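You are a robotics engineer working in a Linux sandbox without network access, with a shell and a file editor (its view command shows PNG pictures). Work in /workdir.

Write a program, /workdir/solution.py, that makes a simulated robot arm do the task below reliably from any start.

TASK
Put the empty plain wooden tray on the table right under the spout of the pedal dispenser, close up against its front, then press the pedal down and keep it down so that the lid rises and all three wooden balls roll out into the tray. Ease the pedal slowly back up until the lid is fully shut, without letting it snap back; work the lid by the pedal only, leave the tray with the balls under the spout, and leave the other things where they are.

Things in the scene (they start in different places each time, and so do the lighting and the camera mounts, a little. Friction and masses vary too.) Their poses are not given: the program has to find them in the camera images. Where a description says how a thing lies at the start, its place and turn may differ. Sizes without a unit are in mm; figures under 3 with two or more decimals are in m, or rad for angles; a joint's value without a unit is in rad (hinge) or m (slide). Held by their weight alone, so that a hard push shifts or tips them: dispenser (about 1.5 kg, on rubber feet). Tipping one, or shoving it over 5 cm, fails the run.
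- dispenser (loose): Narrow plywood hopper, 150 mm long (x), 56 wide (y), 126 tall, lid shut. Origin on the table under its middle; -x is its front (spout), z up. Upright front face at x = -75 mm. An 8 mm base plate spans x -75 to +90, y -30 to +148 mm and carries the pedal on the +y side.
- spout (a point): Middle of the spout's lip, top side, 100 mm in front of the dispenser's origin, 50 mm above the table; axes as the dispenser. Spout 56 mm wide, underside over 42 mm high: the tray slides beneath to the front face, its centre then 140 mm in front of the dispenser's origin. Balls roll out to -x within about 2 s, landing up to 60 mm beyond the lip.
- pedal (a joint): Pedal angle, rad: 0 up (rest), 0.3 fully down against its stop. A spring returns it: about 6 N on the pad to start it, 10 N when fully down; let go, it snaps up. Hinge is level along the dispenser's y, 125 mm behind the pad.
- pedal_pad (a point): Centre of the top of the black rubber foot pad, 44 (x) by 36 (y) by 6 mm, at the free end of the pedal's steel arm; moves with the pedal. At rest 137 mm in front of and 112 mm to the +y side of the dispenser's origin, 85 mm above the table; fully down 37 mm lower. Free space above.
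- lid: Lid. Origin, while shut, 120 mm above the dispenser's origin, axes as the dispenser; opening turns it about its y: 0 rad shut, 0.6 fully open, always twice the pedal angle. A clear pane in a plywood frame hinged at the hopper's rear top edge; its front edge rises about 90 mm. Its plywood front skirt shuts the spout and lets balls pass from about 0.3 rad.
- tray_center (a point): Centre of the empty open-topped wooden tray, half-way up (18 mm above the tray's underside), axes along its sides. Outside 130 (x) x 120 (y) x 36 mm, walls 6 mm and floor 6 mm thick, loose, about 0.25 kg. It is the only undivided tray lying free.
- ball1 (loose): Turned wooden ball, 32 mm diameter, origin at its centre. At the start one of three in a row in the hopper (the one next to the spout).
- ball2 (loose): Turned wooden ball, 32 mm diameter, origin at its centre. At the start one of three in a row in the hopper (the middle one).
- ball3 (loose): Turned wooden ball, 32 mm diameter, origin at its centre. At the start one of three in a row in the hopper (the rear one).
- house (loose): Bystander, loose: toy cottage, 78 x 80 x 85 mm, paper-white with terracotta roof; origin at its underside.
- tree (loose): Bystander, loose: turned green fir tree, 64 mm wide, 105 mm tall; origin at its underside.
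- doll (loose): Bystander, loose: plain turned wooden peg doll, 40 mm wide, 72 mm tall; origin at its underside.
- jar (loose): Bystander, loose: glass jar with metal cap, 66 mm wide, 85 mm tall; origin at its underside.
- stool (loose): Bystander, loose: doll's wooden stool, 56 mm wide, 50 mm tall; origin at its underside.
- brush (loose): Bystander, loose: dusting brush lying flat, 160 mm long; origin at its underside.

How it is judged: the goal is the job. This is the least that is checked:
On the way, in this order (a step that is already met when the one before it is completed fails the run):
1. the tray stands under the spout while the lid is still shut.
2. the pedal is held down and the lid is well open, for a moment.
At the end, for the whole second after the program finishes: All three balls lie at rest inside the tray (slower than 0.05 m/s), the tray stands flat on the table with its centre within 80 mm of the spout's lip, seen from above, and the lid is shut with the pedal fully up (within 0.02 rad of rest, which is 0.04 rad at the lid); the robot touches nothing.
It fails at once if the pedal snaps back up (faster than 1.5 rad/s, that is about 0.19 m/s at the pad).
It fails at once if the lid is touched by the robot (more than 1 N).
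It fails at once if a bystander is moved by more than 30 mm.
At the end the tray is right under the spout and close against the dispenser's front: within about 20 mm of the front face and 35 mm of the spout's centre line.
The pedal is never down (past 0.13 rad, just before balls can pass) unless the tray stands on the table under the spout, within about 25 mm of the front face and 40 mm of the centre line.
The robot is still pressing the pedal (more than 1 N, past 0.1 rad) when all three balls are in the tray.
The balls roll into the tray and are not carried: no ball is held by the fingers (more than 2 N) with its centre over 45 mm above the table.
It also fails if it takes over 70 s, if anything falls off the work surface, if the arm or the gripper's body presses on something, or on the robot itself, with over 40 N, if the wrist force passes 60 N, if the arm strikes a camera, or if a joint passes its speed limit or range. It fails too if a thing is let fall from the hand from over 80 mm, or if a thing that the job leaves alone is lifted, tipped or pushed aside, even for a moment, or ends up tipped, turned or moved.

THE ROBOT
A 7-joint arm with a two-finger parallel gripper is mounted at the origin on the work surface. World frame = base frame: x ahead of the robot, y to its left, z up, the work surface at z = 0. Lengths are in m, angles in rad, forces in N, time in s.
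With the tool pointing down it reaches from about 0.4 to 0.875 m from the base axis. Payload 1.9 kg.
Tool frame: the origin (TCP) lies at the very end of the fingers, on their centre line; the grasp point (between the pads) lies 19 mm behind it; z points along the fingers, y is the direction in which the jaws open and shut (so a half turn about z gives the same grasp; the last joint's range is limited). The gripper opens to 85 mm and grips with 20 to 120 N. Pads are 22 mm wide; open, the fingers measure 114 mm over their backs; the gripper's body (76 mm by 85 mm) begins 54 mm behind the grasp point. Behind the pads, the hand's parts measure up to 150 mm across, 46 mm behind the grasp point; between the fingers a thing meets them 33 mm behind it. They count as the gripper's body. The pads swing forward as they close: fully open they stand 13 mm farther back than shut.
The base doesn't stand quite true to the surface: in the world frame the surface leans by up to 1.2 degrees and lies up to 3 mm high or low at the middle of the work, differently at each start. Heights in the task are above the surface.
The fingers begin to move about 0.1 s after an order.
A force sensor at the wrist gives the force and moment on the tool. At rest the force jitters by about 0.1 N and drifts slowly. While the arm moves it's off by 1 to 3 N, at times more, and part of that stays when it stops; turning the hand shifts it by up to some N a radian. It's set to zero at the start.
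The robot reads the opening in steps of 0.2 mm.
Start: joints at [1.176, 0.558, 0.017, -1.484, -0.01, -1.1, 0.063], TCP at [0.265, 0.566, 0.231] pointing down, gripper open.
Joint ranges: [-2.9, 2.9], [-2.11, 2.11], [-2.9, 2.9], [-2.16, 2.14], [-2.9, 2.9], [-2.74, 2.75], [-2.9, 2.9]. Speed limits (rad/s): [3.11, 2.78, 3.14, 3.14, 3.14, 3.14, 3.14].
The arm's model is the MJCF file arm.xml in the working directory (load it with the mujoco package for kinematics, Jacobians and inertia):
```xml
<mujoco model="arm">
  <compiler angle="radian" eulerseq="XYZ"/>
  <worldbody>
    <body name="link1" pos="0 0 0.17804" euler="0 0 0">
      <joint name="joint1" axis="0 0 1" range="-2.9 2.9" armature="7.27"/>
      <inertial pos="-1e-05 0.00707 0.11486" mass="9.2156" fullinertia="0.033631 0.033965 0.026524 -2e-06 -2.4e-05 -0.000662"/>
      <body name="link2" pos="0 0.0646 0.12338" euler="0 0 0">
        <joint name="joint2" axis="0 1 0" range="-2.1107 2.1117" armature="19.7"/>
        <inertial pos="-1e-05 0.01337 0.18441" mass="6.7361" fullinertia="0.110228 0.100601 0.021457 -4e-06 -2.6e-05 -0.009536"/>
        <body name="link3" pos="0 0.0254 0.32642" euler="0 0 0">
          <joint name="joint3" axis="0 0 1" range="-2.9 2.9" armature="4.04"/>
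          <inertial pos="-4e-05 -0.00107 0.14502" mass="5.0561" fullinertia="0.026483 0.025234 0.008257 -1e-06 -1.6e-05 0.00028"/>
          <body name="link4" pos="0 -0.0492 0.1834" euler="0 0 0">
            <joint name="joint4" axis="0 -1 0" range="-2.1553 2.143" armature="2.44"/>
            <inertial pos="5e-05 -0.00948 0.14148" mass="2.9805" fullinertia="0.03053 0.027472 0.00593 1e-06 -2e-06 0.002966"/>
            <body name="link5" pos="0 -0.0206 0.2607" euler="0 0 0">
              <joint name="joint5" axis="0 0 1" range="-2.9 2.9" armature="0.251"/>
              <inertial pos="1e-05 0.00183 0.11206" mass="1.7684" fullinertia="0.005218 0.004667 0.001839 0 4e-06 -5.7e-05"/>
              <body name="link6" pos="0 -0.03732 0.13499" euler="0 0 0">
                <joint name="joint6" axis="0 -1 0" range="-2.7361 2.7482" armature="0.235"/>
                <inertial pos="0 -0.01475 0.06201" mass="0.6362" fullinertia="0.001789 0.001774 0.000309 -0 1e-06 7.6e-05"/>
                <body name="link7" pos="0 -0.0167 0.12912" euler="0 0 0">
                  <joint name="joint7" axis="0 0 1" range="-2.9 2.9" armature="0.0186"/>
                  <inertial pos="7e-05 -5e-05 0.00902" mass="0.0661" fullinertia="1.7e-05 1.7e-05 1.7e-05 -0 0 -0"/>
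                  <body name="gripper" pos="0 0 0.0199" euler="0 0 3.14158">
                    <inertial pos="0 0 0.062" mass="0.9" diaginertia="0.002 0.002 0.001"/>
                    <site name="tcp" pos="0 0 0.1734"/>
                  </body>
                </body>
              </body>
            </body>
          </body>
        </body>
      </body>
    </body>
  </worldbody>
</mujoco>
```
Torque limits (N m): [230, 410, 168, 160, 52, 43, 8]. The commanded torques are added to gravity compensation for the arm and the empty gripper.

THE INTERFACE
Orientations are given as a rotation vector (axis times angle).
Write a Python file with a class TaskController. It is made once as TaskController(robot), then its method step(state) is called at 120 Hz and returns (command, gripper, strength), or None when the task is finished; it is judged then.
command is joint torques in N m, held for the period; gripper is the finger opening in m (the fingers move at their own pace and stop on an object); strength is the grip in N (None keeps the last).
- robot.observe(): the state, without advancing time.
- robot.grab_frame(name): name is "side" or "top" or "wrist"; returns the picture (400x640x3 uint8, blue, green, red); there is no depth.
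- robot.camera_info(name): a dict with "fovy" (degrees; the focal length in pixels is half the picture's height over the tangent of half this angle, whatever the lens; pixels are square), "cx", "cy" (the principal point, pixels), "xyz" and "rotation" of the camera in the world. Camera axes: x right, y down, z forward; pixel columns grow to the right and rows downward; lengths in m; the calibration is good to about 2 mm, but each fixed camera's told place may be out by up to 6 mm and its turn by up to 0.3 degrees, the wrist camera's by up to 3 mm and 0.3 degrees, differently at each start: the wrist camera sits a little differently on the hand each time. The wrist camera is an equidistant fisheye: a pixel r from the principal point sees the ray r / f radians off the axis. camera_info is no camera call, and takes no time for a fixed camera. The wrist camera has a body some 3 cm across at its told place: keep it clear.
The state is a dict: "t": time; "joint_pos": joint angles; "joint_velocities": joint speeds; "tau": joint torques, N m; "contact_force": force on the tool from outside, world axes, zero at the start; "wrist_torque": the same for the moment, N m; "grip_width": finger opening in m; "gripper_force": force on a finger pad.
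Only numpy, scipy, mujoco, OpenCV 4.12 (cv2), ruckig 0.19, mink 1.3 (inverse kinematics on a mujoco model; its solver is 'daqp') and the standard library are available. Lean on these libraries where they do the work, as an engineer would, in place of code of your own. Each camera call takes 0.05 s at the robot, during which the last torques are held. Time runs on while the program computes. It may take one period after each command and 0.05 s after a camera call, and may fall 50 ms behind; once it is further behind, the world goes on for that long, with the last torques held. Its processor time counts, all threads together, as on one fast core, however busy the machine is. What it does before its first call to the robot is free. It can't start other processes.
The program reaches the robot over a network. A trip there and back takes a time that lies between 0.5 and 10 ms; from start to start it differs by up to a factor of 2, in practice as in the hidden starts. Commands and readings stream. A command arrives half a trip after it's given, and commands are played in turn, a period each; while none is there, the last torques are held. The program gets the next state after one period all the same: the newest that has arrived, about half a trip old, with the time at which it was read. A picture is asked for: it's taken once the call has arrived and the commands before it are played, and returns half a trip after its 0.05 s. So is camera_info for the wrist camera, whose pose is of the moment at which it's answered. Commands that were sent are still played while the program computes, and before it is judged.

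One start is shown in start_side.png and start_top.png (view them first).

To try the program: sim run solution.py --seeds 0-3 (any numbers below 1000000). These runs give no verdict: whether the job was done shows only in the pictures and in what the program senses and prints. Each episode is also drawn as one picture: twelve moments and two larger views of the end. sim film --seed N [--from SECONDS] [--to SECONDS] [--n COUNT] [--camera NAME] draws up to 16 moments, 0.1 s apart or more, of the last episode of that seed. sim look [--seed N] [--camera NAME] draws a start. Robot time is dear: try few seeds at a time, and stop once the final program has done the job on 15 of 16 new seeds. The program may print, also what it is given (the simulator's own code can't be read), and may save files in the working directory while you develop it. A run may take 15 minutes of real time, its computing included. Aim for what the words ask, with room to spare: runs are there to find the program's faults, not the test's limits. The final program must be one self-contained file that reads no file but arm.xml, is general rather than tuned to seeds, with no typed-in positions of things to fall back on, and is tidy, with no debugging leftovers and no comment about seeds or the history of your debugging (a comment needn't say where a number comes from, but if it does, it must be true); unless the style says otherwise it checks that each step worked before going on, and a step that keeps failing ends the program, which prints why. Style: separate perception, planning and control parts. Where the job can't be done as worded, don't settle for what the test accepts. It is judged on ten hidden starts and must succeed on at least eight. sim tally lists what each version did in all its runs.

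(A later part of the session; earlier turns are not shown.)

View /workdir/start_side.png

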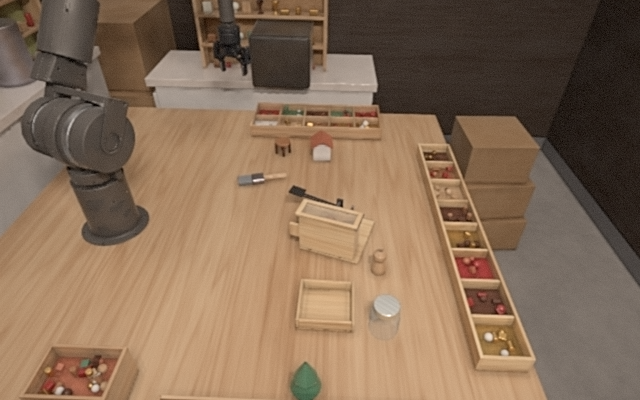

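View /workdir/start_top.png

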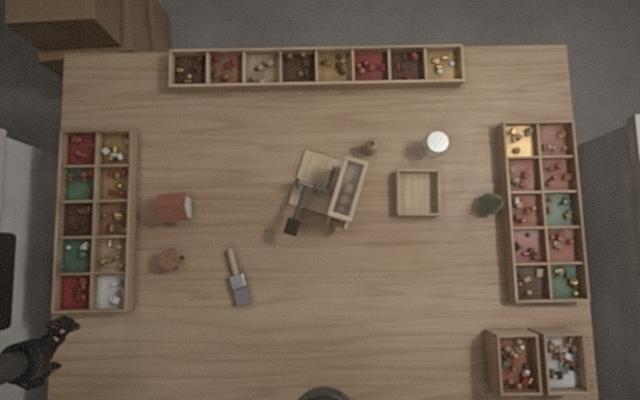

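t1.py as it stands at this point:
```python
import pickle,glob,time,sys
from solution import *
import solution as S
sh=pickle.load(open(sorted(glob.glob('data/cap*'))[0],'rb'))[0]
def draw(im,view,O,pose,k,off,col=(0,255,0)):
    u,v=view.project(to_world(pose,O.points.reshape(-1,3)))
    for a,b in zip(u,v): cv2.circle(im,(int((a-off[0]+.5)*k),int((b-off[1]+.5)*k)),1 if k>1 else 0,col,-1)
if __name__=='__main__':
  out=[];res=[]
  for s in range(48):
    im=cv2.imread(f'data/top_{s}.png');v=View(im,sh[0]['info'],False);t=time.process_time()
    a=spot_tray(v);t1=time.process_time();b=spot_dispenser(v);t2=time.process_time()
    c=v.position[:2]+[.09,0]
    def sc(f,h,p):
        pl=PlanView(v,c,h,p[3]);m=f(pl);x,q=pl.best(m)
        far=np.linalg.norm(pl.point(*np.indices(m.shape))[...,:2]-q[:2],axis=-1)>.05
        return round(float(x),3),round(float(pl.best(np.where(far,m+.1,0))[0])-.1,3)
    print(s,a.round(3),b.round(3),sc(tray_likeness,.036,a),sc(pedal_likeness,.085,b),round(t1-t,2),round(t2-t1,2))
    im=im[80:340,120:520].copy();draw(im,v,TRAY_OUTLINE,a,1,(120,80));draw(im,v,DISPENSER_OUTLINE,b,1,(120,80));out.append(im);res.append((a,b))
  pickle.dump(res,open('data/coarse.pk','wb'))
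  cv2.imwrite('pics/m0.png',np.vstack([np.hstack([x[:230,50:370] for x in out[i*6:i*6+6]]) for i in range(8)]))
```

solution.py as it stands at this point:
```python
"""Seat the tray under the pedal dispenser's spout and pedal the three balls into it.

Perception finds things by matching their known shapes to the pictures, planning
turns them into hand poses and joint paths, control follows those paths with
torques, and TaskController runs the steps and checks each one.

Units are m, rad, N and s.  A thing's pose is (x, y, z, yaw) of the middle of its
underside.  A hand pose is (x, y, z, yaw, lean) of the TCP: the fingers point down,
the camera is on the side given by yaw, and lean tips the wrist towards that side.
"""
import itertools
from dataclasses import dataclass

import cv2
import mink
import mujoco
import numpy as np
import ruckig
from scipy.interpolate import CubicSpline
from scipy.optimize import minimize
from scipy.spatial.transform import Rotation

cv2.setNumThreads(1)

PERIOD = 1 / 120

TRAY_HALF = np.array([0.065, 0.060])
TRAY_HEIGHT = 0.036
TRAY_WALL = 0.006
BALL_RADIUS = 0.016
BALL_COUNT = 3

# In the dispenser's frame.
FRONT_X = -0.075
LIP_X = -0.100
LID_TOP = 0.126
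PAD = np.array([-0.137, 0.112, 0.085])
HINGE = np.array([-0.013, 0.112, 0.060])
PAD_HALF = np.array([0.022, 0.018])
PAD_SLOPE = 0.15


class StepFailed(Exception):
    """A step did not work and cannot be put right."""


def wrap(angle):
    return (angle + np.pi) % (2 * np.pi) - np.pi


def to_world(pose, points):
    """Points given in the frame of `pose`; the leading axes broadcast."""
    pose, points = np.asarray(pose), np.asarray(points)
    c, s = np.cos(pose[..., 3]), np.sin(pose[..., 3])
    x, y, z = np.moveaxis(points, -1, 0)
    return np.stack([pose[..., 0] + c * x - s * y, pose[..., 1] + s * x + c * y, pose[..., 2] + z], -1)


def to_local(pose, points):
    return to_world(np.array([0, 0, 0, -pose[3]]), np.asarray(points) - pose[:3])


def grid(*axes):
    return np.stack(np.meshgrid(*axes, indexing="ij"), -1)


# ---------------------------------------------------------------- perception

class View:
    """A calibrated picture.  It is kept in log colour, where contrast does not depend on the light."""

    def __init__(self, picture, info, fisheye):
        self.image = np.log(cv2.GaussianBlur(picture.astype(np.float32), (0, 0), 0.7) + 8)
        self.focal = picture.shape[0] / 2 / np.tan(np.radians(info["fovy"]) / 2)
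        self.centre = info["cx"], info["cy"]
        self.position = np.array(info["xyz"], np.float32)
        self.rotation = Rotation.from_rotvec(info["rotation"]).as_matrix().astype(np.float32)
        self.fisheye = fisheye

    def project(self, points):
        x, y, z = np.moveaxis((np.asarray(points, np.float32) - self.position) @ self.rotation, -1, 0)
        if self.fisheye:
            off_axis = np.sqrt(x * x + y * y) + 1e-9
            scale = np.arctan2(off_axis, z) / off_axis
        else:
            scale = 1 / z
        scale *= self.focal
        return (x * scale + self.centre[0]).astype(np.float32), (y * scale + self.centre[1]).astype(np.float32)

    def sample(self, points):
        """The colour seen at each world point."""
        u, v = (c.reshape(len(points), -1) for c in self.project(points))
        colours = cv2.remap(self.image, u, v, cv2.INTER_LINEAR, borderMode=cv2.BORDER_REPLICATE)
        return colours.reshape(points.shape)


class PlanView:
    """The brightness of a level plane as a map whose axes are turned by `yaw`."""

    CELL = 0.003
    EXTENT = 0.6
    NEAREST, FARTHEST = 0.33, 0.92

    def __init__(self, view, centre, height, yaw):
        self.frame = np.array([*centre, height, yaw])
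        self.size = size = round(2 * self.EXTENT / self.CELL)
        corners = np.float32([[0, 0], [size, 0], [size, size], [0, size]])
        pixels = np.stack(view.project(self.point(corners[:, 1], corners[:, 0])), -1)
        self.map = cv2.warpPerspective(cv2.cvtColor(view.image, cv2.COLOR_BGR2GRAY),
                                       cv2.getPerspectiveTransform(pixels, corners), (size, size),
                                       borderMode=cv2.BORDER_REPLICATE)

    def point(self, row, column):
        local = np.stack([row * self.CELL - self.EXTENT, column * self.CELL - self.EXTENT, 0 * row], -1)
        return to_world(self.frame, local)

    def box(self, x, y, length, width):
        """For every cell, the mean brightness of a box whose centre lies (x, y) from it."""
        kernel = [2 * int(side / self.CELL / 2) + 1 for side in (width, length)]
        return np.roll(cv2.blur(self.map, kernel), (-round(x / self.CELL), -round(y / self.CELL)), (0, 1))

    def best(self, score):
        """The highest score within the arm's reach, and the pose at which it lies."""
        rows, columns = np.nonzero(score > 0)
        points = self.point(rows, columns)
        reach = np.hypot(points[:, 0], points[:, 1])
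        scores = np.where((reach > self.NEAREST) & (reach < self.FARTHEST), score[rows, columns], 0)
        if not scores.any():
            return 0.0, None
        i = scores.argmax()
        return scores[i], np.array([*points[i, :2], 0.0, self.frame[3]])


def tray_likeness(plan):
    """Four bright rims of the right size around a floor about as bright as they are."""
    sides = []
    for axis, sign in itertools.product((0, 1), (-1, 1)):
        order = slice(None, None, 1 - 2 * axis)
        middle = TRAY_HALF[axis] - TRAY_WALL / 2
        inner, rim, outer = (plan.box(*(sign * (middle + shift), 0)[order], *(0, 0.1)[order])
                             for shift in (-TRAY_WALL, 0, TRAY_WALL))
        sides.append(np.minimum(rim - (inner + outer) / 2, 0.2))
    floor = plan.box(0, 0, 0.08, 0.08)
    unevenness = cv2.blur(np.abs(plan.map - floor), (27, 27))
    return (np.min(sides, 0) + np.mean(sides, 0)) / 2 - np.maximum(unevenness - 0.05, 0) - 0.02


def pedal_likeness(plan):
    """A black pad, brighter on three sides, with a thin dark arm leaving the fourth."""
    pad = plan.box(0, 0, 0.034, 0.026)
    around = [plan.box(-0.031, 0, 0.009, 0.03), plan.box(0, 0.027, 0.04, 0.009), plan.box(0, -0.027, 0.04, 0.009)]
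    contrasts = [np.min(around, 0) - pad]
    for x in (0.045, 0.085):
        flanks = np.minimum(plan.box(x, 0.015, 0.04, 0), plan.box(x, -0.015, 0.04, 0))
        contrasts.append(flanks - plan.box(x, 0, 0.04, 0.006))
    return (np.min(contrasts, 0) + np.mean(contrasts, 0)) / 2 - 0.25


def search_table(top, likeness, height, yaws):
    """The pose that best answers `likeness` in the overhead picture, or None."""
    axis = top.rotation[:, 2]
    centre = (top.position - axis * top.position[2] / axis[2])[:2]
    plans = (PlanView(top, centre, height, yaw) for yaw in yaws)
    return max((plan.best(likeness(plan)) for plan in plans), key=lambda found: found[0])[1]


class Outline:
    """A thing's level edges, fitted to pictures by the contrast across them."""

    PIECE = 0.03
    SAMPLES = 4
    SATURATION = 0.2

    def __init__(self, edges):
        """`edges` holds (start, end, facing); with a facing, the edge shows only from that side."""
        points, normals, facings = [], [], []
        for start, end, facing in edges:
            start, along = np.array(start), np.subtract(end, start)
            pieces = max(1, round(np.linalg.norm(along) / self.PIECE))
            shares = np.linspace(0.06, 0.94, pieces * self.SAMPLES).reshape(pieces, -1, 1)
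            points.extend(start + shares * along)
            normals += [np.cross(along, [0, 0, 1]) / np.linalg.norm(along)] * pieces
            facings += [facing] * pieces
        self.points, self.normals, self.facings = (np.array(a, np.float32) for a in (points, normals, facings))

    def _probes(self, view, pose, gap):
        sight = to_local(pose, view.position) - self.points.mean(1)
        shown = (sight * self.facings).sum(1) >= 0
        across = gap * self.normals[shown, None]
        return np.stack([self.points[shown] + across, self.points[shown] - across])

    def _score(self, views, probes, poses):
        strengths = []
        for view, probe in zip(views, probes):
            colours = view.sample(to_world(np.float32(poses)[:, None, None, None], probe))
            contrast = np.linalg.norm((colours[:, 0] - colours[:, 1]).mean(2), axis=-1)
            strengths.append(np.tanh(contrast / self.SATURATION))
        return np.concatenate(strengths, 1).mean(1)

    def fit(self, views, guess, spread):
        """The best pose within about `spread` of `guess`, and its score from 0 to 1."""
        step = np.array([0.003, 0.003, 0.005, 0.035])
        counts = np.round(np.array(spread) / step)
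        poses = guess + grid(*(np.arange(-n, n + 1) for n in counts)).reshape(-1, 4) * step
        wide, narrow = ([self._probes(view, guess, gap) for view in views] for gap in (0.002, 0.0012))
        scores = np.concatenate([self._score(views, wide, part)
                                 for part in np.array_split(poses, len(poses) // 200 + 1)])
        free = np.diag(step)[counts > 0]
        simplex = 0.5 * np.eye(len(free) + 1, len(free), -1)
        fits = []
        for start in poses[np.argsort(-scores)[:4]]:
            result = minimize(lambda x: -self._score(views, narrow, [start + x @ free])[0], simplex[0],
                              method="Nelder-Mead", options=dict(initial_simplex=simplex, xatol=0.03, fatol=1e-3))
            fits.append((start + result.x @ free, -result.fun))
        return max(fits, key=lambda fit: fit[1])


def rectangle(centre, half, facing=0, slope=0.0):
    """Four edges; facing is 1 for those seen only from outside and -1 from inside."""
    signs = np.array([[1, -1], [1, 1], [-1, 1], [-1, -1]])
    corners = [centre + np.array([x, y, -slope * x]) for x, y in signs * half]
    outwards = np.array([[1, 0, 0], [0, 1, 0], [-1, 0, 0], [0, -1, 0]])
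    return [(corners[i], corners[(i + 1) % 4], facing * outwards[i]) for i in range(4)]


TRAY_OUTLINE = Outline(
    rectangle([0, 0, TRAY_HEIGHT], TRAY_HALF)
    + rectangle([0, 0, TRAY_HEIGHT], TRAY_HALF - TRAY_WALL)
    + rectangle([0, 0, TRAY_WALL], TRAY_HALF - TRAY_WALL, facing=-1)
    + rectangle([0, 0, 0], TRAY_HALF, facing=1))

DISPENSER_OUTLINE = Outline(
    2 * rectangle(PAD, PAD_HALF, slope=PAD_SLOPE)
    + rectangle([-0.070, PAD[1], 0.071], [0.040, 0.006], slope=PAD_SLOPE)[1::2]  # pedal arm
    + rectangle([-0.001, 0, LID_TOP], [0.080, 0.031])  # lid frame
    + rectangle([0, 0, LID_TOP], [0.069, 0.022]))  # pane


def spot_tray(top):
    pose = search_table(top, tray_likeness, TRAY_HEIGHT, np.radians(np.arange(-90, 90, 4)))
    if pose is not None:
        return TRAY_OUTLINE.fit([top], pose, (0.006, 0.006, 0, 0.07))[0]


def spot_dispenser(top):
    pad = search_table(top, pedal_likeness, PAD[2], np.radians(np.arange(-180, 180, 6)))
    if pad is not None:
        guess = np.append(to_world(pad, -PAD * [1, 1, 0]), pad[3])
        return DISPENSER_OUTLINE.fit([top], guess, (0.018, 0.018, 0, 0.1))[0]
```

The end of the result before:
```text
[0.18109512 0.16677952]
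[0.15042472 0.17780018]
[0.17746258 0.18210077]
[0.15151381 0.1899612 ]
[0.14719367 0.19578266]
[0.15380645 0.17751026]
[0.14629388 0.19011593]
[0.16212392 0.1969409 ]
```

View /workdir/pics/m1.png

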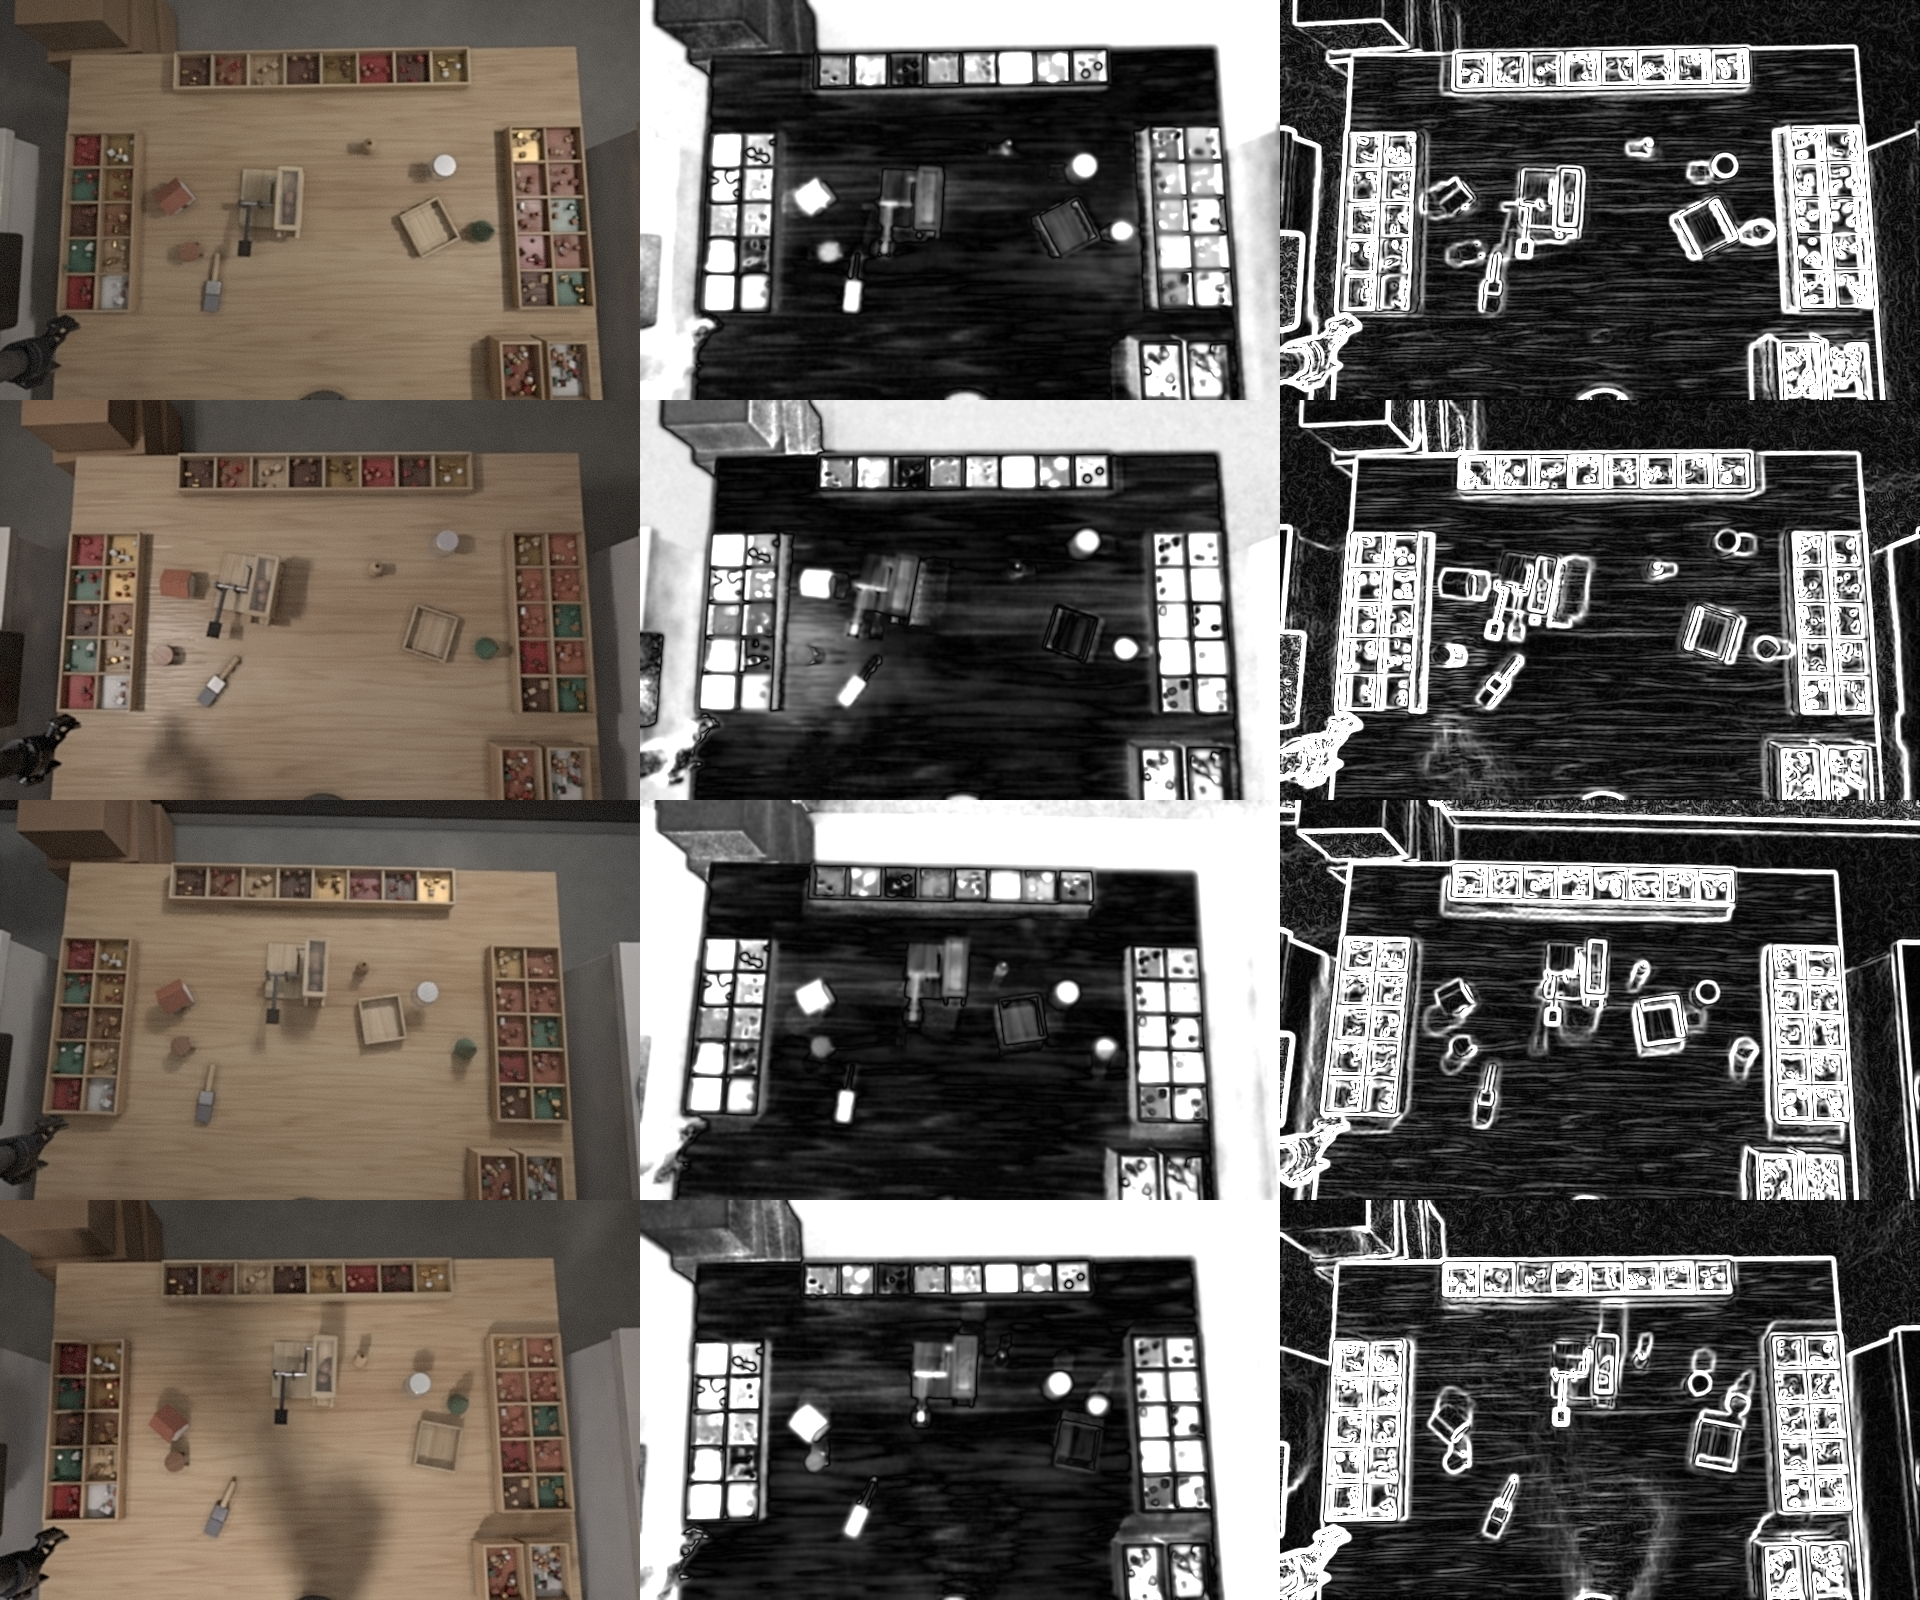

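```bash
cd /workdir; python - <<'E'
s=open('solution.py').read()
a=s.index('class PlanView:');b=s.index('class Outline:')
s=s[:a]+'''class TableMap:
    """What the overhead picture shows of the table within the arm's reach."""

    NEAREST, FARTHEST = 0.3, 0.92
    CELL = 0.005

    def __init__(self, top):
        self.top = top
        self.brightness = cv2.cvtColor(top.image, cv2.COLOR_BGR2GRAY)
        axis = np.arange(-self.FARTHEST, self.FARTHEST, self.CELL)
        points = grid(axis, axis, [0.0]).reshape(-1, 3)
        reach = np.linalg.norm(points, axis=1)
        u, v = top.project(points)
        rows, columns = self.brightness.shape
        kept = (reach > self.NEAREST) & (reach < self.FARTHEST) & (u > 0) & (u < columns - 1) & (v > 0) & (v < rows - 1)
        self.points = points[kept]

        smooth = cv2.GaussianBlur(top.image, (0, 0), 1.1)
        hue = np.diff(smooth, axis=2)
        wood = np.median(self._at(hue, self.points), 0)
        self.coloured = np.linalg.norm(hue - wood, axis=2) > 0.12
        self.edgy = np.hypot(*np.gradient(smooth.mean(2))) > 0.045
        woodiness = cv2.blur(np.float32(~self.coloured), (51, 51), borderType=cv2.BORDER_CONSTANT)
        self.open_table = np.uint8(woodiness > 0.65)

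    def _at(self, image, points):
        u, v = self.top.project(points)
        return image[np.clip(np.int32(v + 0.5), 0, image.shape[0] - 1), np.clip(np.int32(u + 0.5), 0, image.shape[1] - 1)]

    def search(self, likeness, height, yaws):
        """The poses on the open table that answer `likeness`, the best first and one to a place."""
        area = self.points[self._at(self.open_table, self.points) > 0]
        peaks = [peak for yaw in yaws for plan in [PlanView(self, area, height, yaw)]
                 for peak in plan.peaks(likeness(plan))]
        poses = []
        for _, pose in sorted(peaks, key=lambda peak: -peak[0]):
            if all(np.linalg.norm(pose[:2] - other[:2]) > 0.03 for other in poses):
                poses.append(pose)
        return poses

    def obstacles(self, tray):
        """Points of whatever stands round the tray.  Colourless edges close to it are its own shadow."""
        points = self.points + [0, 0, 0.06]
        gap = (np.abs(to_local(tray, points)[:, :2]) - TRAY_HALF).max(1)
        return points[self._at(self.coloured, points) & (gap > 0.012) | self._at(self.edgy, points) & (gap > 0.04)]


class PlanView:
    """The brightness of a level plane over `area`, as a map whose axes are turned by `yaw`."""

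    CELL = 0.003
    BORDER = np.array([0.1, 0.1, 0])

    def __init__(self, table, area, height, yaw):
        turn = np.array([0, 0, height, yaw])
        local = to_local(turn, area) * [1, 1, 0]
        low, high = local.min(0) - self.BORDER, local.max(0) + self.BORDER
        self.frame = np.append(to_world(turn, low), yaw)
        rows, columns, _ = np.int32((high - low) / self.CELL)
        corners = np.float32([[0, 0], [columns, 0], [columns, rows], [0, rows]])
        pixels = np.stack(table.top.project(self._point(corners[:, 1], corners[:, 0])), -1)
        warp = cv2.getPerspectiveTransform(pixels, corners)
        self.map = cv2.warpPerspective(table.brightness, warp, (columns, rows), borderMode=cv2.BORDER_REPLICATE)
        self.open_table = cv2.warpPerspective(table.open_table, warp, (columns, rows))

    def _point(self, row, column):
        return to_world(self.frame, np.stack([row, column, 0 * row], -1) * self.CELL)

    def box(self, x, y, length, width):
        """For every cell, the mean brightness of a box whose centre lies (x, y) from it."""
        kernel = [2 * int(side / self.CELL / 2) + 1 for side in (width, length)]
        return np.roll(cv2.blur(self.map, kernel), (-round(x / self.CELL), -round(y / self.CELL)), (0, 1))

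    def peaks(self, score):
        """The highest few positive peaks of a score map, each as (score, pose on the table)."""
        score = score * self.open_table
        rows, columns = np.nonzero((score > 0) & (score == cv2.dilate(score, np.ones((15, 15)))))
        return [(score[rows[i], columns[i]], np.array([*self._point(rows[i], columns[i])[:2], 0, self.frame[3]]))
                for i in np.argsort(-score[rows, columns])[:3]]


def tray_likeness(plan):
    """Four thin bright rims, the right distances apart."""
    sides = []
    for axis, sign in itertools.product((0, 1), (-1, 1)):
        order = slice(None, None, 1 - 2 * axis)
        middle = TRAY_HALF[axis] - TRAY_WALL / 2
        inner, rim, outer = (plan.box(*(sign * (middle + shift), 0)[order], *(0, 0.1)[order])
                             for shift in (-TRAY_WALL, 0, TRAY_WALL))
        sides.append(np.minimum(rim - (inner + outer) / 2, 0.15))
    return np.min(sides, 0) + np.mean(sides, 0)


def pedal_likeness(plan):
    """A black pad, brighter on three sides, with a thin dark arm leaving the fourth."""
    pad = plan.box(0, 0, 0.034, 0.026)
    around = [plan.box(-0.031, 0, 0.009, 0.03), plan.box(0, 0.027, 0.04, 0.009), plan.box(0, -0.027, 0.04, 0.009)]
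    contrasts = [np.min(around, 0) - pad]
    for x in (0.045, 0.085):
        flanks = np.minimum(plan.box(x, 0.015, 0.04, 0), plan.box(x, -0.015, 0.04, 0))
        contrasts.append(flanks - plan.box(x, 0, 0.04, 0.006))
    return np.min(contrasts, 0) + np.mean(contrasts, 0)


'''+s[b:]
s=s[:s.index('def spot_tray')]+'''def spot_trays(table):
    """Rough poses at which the tray may stand, the likeliest first."""
    for pose in table.search(tray_likeness, TRAY_HEIGHT, np.radians(np.arange(-90, 90, 4))):
        yield TRAY_OUTLINE.fit([table.top], pose, (0.006, 0.006, 0, 0.07))[0]


def spot_dispensers(table):
    """Rough poses at which the dispenser may stand, the likeliest first."""
    for pad in table.search(pedal_likeness, PAD[2], np.radians(np.arange(-180, 180, 6))):
        guess = np.append(to_world(pad, -PAD * [1, 1, 0]), pad[3])
        yield DISPENSER_OUTLINE.fit([table.top], guess, (0.018, 0.018, 0, 0.1))[0]
'''
open('solution.py','w').write(s)
s=open('t1.py').read()
s=s[:s.index("if __name__")]+'''if __name__=='__main__':
  out=[];res=[];rec=[]
  op=PlanView.peaks
  def pk(self,sc):
      r=op(self,sc);rec.extend(r);return r
  PlanView.peaks=pk
  def margin():
      r=sorted(rec,key=lambda p:-p[0]);rec.clear();o=[p for p in r if np.linalg.norm(p[1][:2]-r[0][1][:2])>.03]
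      return round(float(r[0][0]),2),round(float(o[0][0]),2)
  for s in range(int(sys.argv[1]),int(sys.argv[1])+48):
    im=cv2.imread(f'data/top_{s}.png');v=View(im,sh[0]['info'],False);t=time.process_time();T=TableMap(v)
    a=next(spot_trays(T));ma=margin();t1=time.process_time();b=next(spot_dispensers(T));mb=margin();t2=time.process_time()
    print(s,a.round(3),b.round(3),ma,mb,round(t1-t,2),round(t2-t1,2))
    ob=T.obstacles(a);res.append((a,b,ob));u,w=v.project(ob[np.linalg.norm(ob[:,:2]-a[:2],axis=1)<.22]);im[w.astype(int),u.astype(int)]=(0,0,255)
    im=im[80:340,120:520].copy();draw(im,v,TRAY_OUTLINE,a,1,(120,80));draw(im,v,DISPENSER_OUTLINE,b,1,(120,80));out.append(im)
  pickle.dump(res,open(f'data/coarse{sys.argv[1]}.pk','wb'))
  cv2.imwrite('pics/m0.png',np.vstack([np.hstack([x[:230,50:380] for x in out[i*6:i*6+6]]) for i in range(8)]))
'''
open('t1.py','w').write(s)
E
python t1.py 0
```

View /workdir/pics/m0.png

```text
0 [ 0.535 -0.322  0.    -0.096] [ 0.688 -0.036  0.    -0.772] (0.26, 0.23) (1.24, 0.95) 1.77 1.69
1 [ 0.564  0.715  0.    -0.018] [ 0.682  0.096  0.    -0.177] (0.3, 0.29) (1.35, 0.91) 1.51 1.51
2 [ 0.67  -0.281  0.    -0.383] [ 0.624 -0.065  0.    -0.645] (0.29, 0.19) (1.8, 0.91) 1.48 1.32
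3 [ 0.479 -0.138  0.    -0.259] [ 0.947  0.353  0.    -1.613] (0.29, 0.19) (1.49, 1.03) 1.66 1.84
4 [0.966 0.387 0.    0.032] [0.722 0.052 0.    0.075] (0.24, 0.21) (1.3, 0.9) 1.48 1.46
5 [ 0.646 -0.25   0.    -0.523] [ 0.667  0.165  0.    -0.382] (0.28, 0.23) (1.81, 1.01) 1.81 1.72
6 [ 0.594 -0.34   0.    -0.089] [ 0.702  0.03   0.    -0.097] (0.22, 0.18) (1.02, 0.95) 1.36 1.23
7 [ 0.539 -0.274  0.     0.569] [0.727 0.633 0.    1.496] (0.29, 0.18) (0.83, 0.75) 1.77 1.68
8 [ 0.562 -0.285  0.     0.178] [0.62  0.177 0.    0.24 ] (0.3, 0.24) (1.68, 0.97) 1.29 1.4
9 [0.985 0.259 0.    1.568] [0.67  0.096 0.    0.338] (0.25, 0.25) (1.62, 0.92) 1.77 1.84
10 [ 0.578 -0.162  0.     0.535] [ 0.908  0.311  0.    -1.462] (0.22, 0.21) (1.18, 1.01) 1.5 1.17
11 [ 0.192 -0.666  0.    -1.568] [ 0.648  0.015  0.    -0.696] (0.28, 0.25) (1.24, 0.83) 1.41 1.37
Traceback (most recent call last):
  File "/workdir/t1.py", line 21, in <module>
    ob=T.obstacles(a);res.append((a,b,ob));u,w=v.project(ob[np.linalg.norm(ob[:,:2]-a[:2],axis=1)<.22]);im[w.astype(int),u.astype(int)]=(0,0,255)
                                                                                                        ~~^^^^^^^^^^^^^^^^^^^^^^^^^^^^^
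IndexError: index 406 is out of bounds for axis 0 with size 400
```

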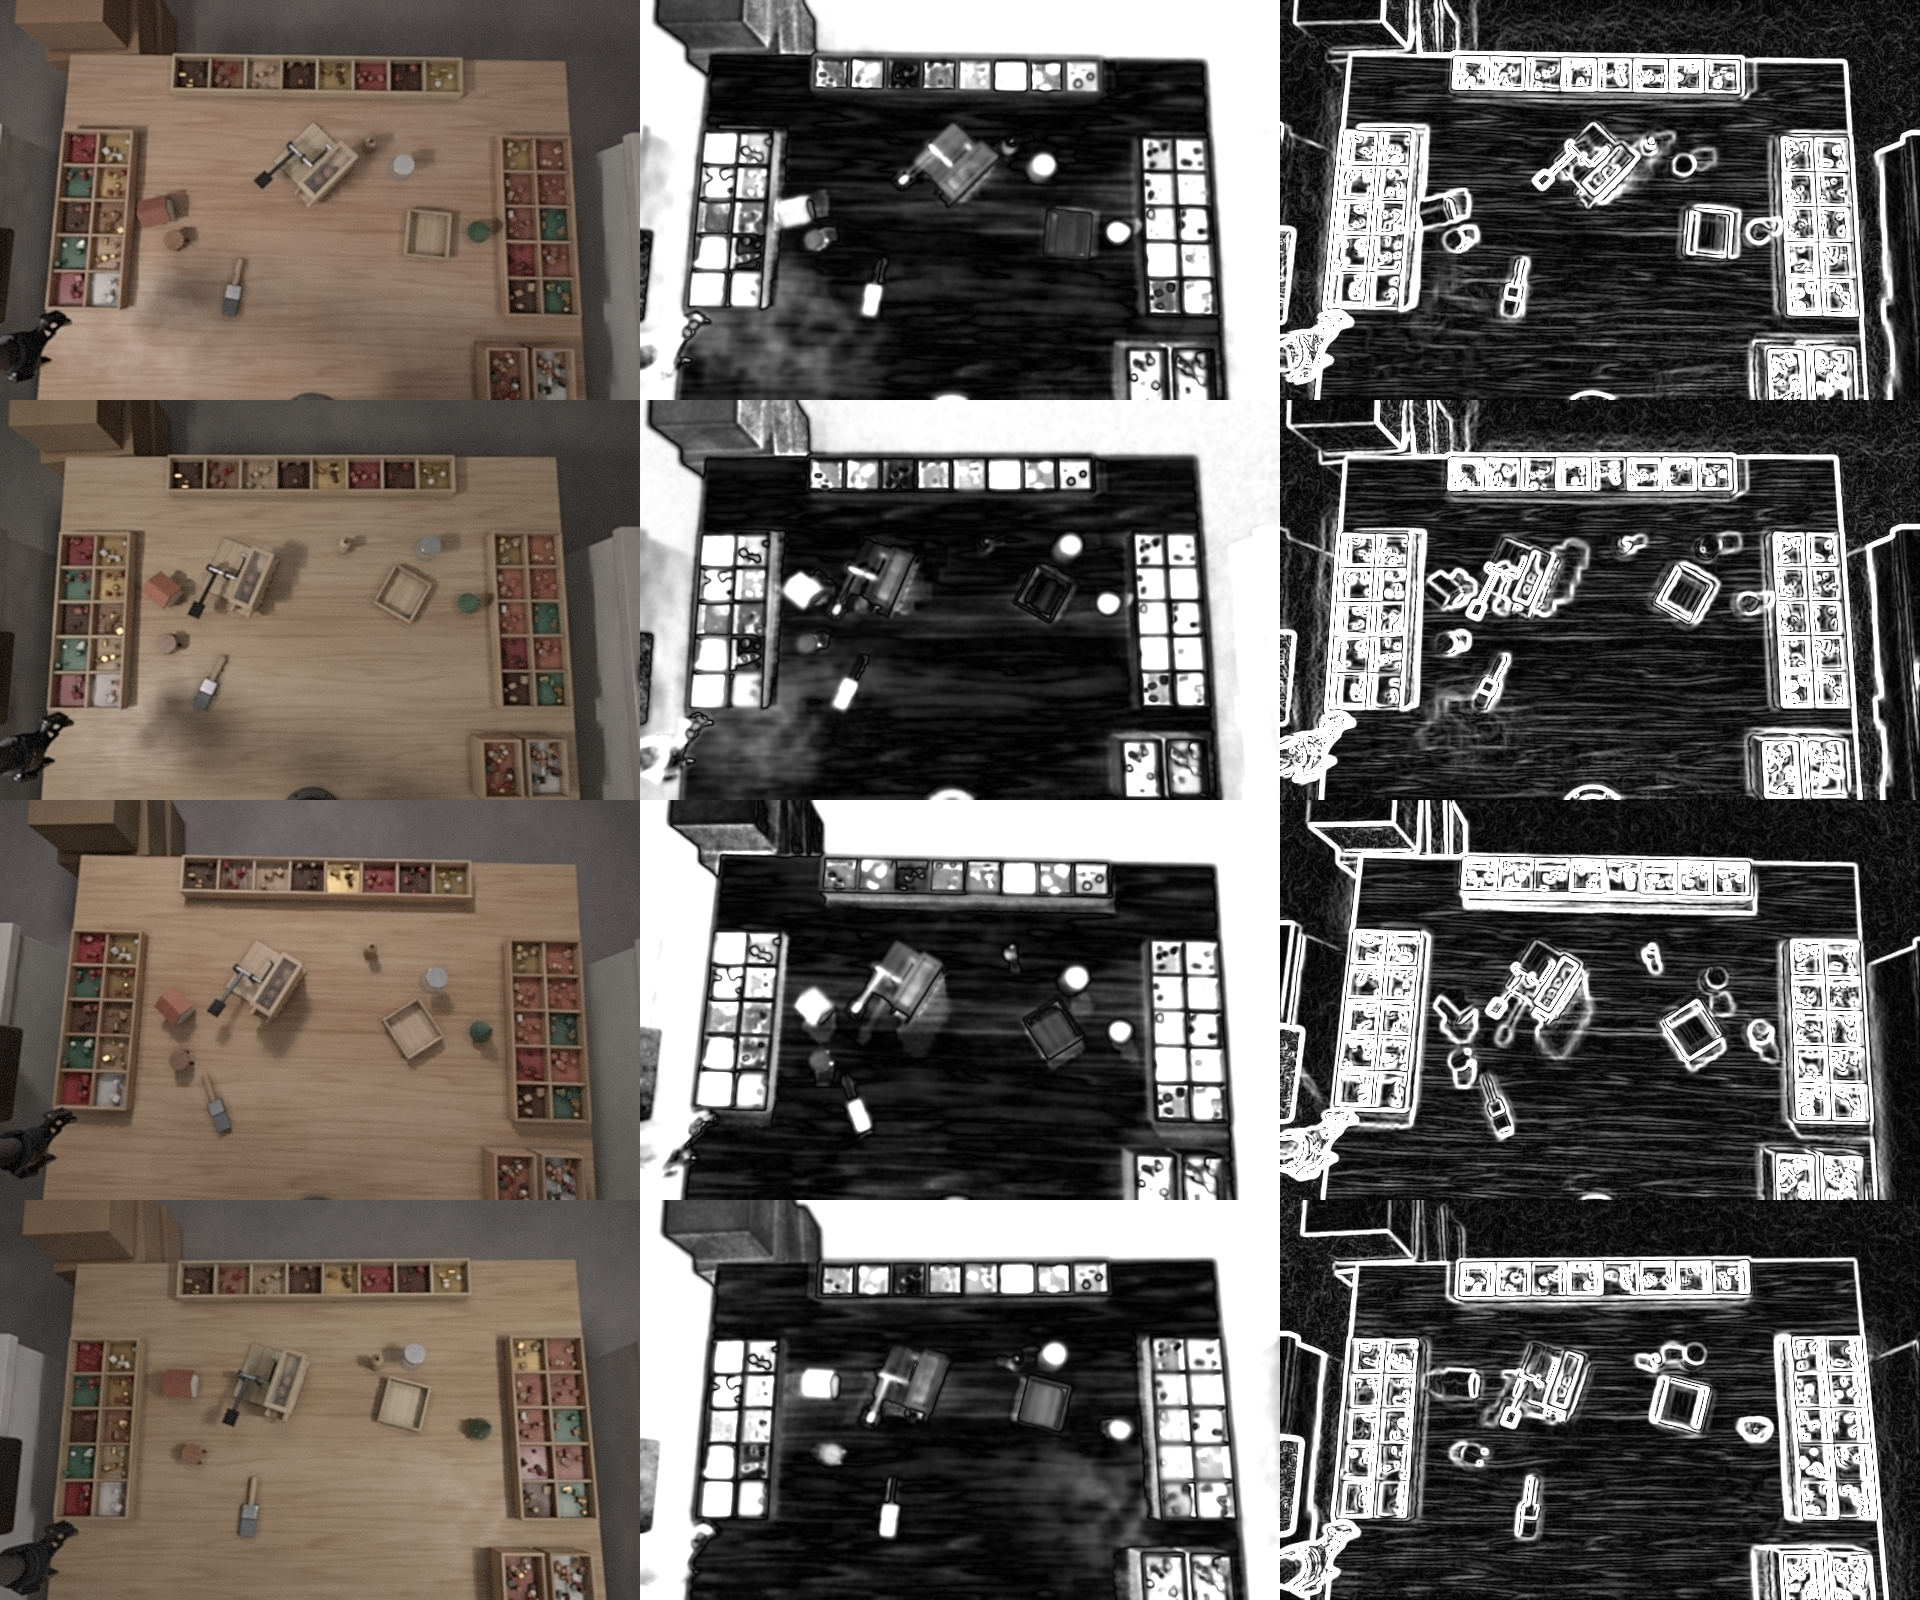

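```bash
cd /workdir; python - <<'E'
s=open('solution.py').read()
def rep(a,b):
    global s
    assert a in s,a
    s=s.replace(a,b)
rep('''        woodiness = cv2.blur(np.float32(~self.coloured), (51, 51), borderType=cv2.BORDER_CONSTANT)
        self.open_table = np.uint8(woodiness > 0.65)
''','''        self.bare = np.float32(~self.coloured & ~self.edgy)
''')
rep('''        area = self.points[self._at(self.open_table, self.points) > 0]
''','''        area = self.points[self._at(cv2.blur(self.bare, (81, 81)), self.points) > 0.4][::7]
''')
rep("for peak in plan.peaks(likeness(plan))]","for peak in plan.peaks(likeness(plan)) if self.NEAREST < np.hypot(*peak[1][:2]) < self.FARTHEST]")
rep("self.open_table = cv2.warpPerspective(table.open_table, warp, (columns, rows))","self.bare = cv2.warpPerspective(table.bare, warp, (columns, rows))")
rep("self.map = cv2","self.brightness = cv2")
rep('''def box(self, x, y, length, width):
        """For every cell, the mean brightness of a box whose''','''def box(self, x, y, length, width, layer=None):
        """For every cell, the mean brightness (or `layer`) over a box whose''')
rep("        return np.roll(cv2.blur(self.map, kernel), (","        means = cv2.blur(self.brightness if layer is None else layer, kernel)\n        return np.roll(means, (")
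rep("        score = score * self.open_table\n","")
rep('''    return np.min(sides, 0) + np.mean(sides, 0)
''','''    floor, near, far = (plan.box(0, 0, side, side, plan.bare) for side in (0.07, 0.16, 0.24))
    round_about = (far * 0.24 ** 2 - near * 0.16 ** 2) / (0.24 ** 2 - 0.16 ** 2)
    return (np.min(sides, 0) + np.mean(sides, 0)) * floor * round_about
''')
rep('Four thin bright rims, the right distances apart.','Four thin bright rims, the right distances apart, with bare wood inside and outside.')
rep('''    return np.min(contrasts, 0) + np.mean(contrasts, 0)
''','''    before_spout = plan.box(-0.03, -PAD[1], 0.1, 0.1, plan.bare)
    return (np.min(contrasts, 0) + np.mean(contrasts, 0)) * before_spout * plan.box(-0.07, 0, 0.07, 0.1, plan.bare) ** 0.5
''')
open('solution.py','w').write(s)
E
sed -i 's/im\[w.astype(int),u.astype(int)\]/im[w.astype(int).clip(0,399),u.astype(int).clip(0,639)]/' t1.py; python t1.py 0
```

```text
0 [ 0.535 -0.322  0.    -0.096] [ 0.688 -0.036  0.    -0.77 ] (0.25, 0.11) (1.25, 0.65) 1.64 1.51
1 [ 0.566 -0.303  0.    -0.293] [ 0.682  0.096  0.    -0.175] (0.26, 0.07) (1.34, 0.81) 1.49 1.43
2 [ 0.67  -0.28   0.    -0.381] [ 0.624 -0.065  0.    -0.642] (0.23, 0.07) (1.72, 1.38) 1.48 1.42
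3 [ 0.48  -0.139  0.    -0.259] [0.733 0.001 0.    0.111] (0.23, 0.11) (0.94, 0.75) 1.55 1.39
4 [ 0.579 -0.113  0.     0.165] [0.723 0.052 0.    0.076] (0.16, 0.09) (1.33, 1.32) 1.59 1.75
5 [ 0.646 -0.25   0.    -0.523] [ 0.667  0.165  0.    -0.382] (0.22, 0.1) (1.53, 0.79) 1.28 1.13
6 [ 0.594 -0.34   0.    -0.083] [ 0.702  0.03   0.    -0.097] (0.18, 0.09) (1.03, 0.5) 1.59 1.49
7 [ 0.542 -0.273  0.     0.578] [ 0.29  -0.684  0.    -1.362] (0.24, 0.1) (0.74, 0.59) 1.64 1.46
8 [ 0.565 -0.287  0.     0.144] [0.62  0.177 0.    0.24 ] (0.22, 0.15) (1.09, 0.64) 1.76 1.68
9 [ 0.547 -0.157  0.     0.284] [0.67  0.096 0.    0.339] (0.19, 0.09) (1.51, 0.63) 1.6 1.45
10 [ 0.578 -0.162  0.     0.535] [0.667 0.077 0.    0.234] (0.16, 0.07) (1.0, 0.93) 1.88 1.52
11 [ 0.465 -0.165  0.     0.067] [ 0.648  0.015  0.    -0.696] (0.27, 0.08) (1.15, 0.6) 1.61 1.29
12 [ 0.536 -0.134  0.    -0.377] [ 0.641  0.04   0.    -0.229] (0.26, 0.08) (0.68, 0.65) 1.22 1.19
13 [ 0.564 -0.246  0.     0.017] [0.757 0.112 0.    0.206] (0.18, 0.08) (0.95, 0.53) 1.63 1.48
14 [ 0.429 -0.344  0.    -0.235] [ 0.225 -0.388  0.    -1.778] (0.25, 0.12) (0.84, 0.65) 1.62 1.45
15 [ 0.481 -0.181  0.     0.57 ] [ 0.625 -0.398  0.    -3.021] (0.18, 0.06) (0.78, 0.73) 1.86 1.61
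16 [ 0.615 -0.25   0.    -0.253] [ 0.682 -0.313  0.    -0.236] (0.21, 0.12) (0.73, 0.61) 1.72 1.22
17 [ 0.51  -0.214  0.    -0.403] [ 0.606 -0.062  0.    -0.539] (0.26, 0.06) (1.17, 0.52) 1.58 1.44
18 [ 0.544 -0.263  0.     0.199] [ 0.708  0.163  0.    -0.167] (0.22, 0.13) (1.07, 0.67) 1.52 1.35
19 [ 0.524 -0.221  0.     0.51 ] [ 0.363 -0.101  0.    -2.725] (0.27, 0.06) (0.84, 0.65) 1.79 1.22
20 [ 0.495 -0.311  0.    -0.504] [ 0.597  0.165  0.    -0.039] (0.13, 0.07) (1.29, 0.6) 1.54 1.3
21 [ 0.424 -0.225  0.    -0.204] [ 0.221 -0.293  0.    -1.75 ] (0.21, 0.08) (0.58, 0.5) 1.38 1.13
22 [ 0.544 -0.195  0.     0.499] [0.692 0.049 0.    0.575] (0.17, 0.07) (0.87, 0.7) 1.49 1.29
23 [ 0.473 -0.173  0.     0.287] [ 0.641 -0.015  0.    -0.207] (0.29, 0.07) (0.76, 0.64) 1.66 1.41
24 [ 0.568 -0.199  0.    -0.372] [0.684 0.157 0.    0.428] (0.15, 0.08) (0.73, 0.55) 1.66 1.42
25 [ 0.612 -0.119  0.    -0.065] [ 0.635 -0.393  0.    -3.003] (0.21, 0.12) (0.59, 0.56) 1.52 1.2
26 [ 0.646 -0.2    0.     0.483] [0.661 0.121 0.    0.29 ] (0.29, 0.07) (0.75, 0.64) 1.42 1.01
27 [ 0.56  -0.175  0.    -0.063] [ 0.116 -0.67   0.     0.079] (0.17, 0.08) (0.57, 0.57) 1.22 1.4
28 [ 0.607 -0.137  0.    -0.55 ] [ 0.703  0.099  0.    -0.597] (0.16, 0.08) (1.07, 0.72) 1.37 1.42
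29 [ 0.651 -0.144  0.     0.574] [ 0.617  0.068  0.    -0.398] (0.25, 0.11) (0.93, 0.85) 1.56 1.51
30 [ 0.551 -0.315  0.     0.485] [ 0.383 -0.199  0.    -2.654] (0.22, 0.09) (0.85, 0.65) 1.59 1.41
31 [ 0.495 -0.248  0.     0.444] [0.723 0.036 0.    0.236] (0.24, 0.12) (1.18, 0.66) 1.47 1.36
32 [ 0.535 -0.329  0.    -0.319] [ 0.647  0.137  0.    -0.156] (0.29, 0.06) (1.08, 0.93) 1.95 1.69
33 [ 0.572 -0.38   0.    -0.1  ] [ 0.113 -0.661  0.    -0.116] (0.28, 0.08) (1.43, 0.95) 1.64 1.46
34 [ 0.471 -0.286  0.     0.52 ] [ 0.356 -0.28   0.    -2.559] (0.17, 0.09) (0.55, 0.53) 1.7 1.6
35 [ 0.57  -0.264  0.    -0.457] [ 0.614 -0.049  0.     0.026] (0.29, 0.07) (0.83, 0.59) 1.6 0.99
36 [ 0.59  -0.125  0.     0.304] [ 0.445 -0.267  0.    -1.28 ] (0.25, 0.13) (0.71, 0.55) 1.55 1.38
37 [ 0.436 -0.182  0.    -0.194] [0.713 0.044 0.    0.39 ] (0.26, 0.11) (1.4, 0.8) 1.55 1.44
38 [ 0.451 -0.16   0.     0.397] [ 0.62  -0.378  0.    -3.218] (0.23, 0.1) (0.59, 0.57) 1.72 1.44
39 [ 0.582 -0.192  0.    -0.457] [ 0.627 -0.409  0.    -3.261] (0.28, 0.08) (0.88, 0.84) 1.56 1.41
40 [ 0.639 -0.157  0.    -0.374] [ 0.669  0.009  0.    -0.005] (0.26, 0.07) (1.32, 0.67) 1.39 1.06
41 [ 0.474 -0.331  0.    -0.38 ] [0.65  0.178 0.    0.201] (0.27, 0.15) (0.96, 0.57) 1.24 1.06
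42 [ 0.57  -0.191  0.     0.15 ] [ 0.402 -0.297  0.    -1.389] (0.2, 0.1) (0.56, 0.45) 1.28 1.02
43 [ 0.441 -0.324  0.     0.039] [ 0.646 -0.139  0.    -0.038] (0.25, 0.07) (1.34, 0.65) 1.21 0.99
44 [ 0.611 -0.251  0.    -0.351] [0.663 0.006 0.    0.493] (0.21, 0.07) (0.98, 0.63) 1.3 1.23
45 [ 0.538 -0.151  0.    -0.529] [ 0.734 -0.022  0.     0.008] (0.2, 0.06) (1.53, 0.66) 1.23 1.02
46 [ 0.502 -0.341  0.    -0.189] [ 0.7   -0.026  0.    -0.032] (0.14, 0.08) (1.06, 0.74) 1.5 1.4
47 [ 0.522 -0.214  0.    -0.339] [ 0.119 -0.66   0.     0.024] (0.25, 0.12) (1.35, 0.7) 1.46 1.56
```

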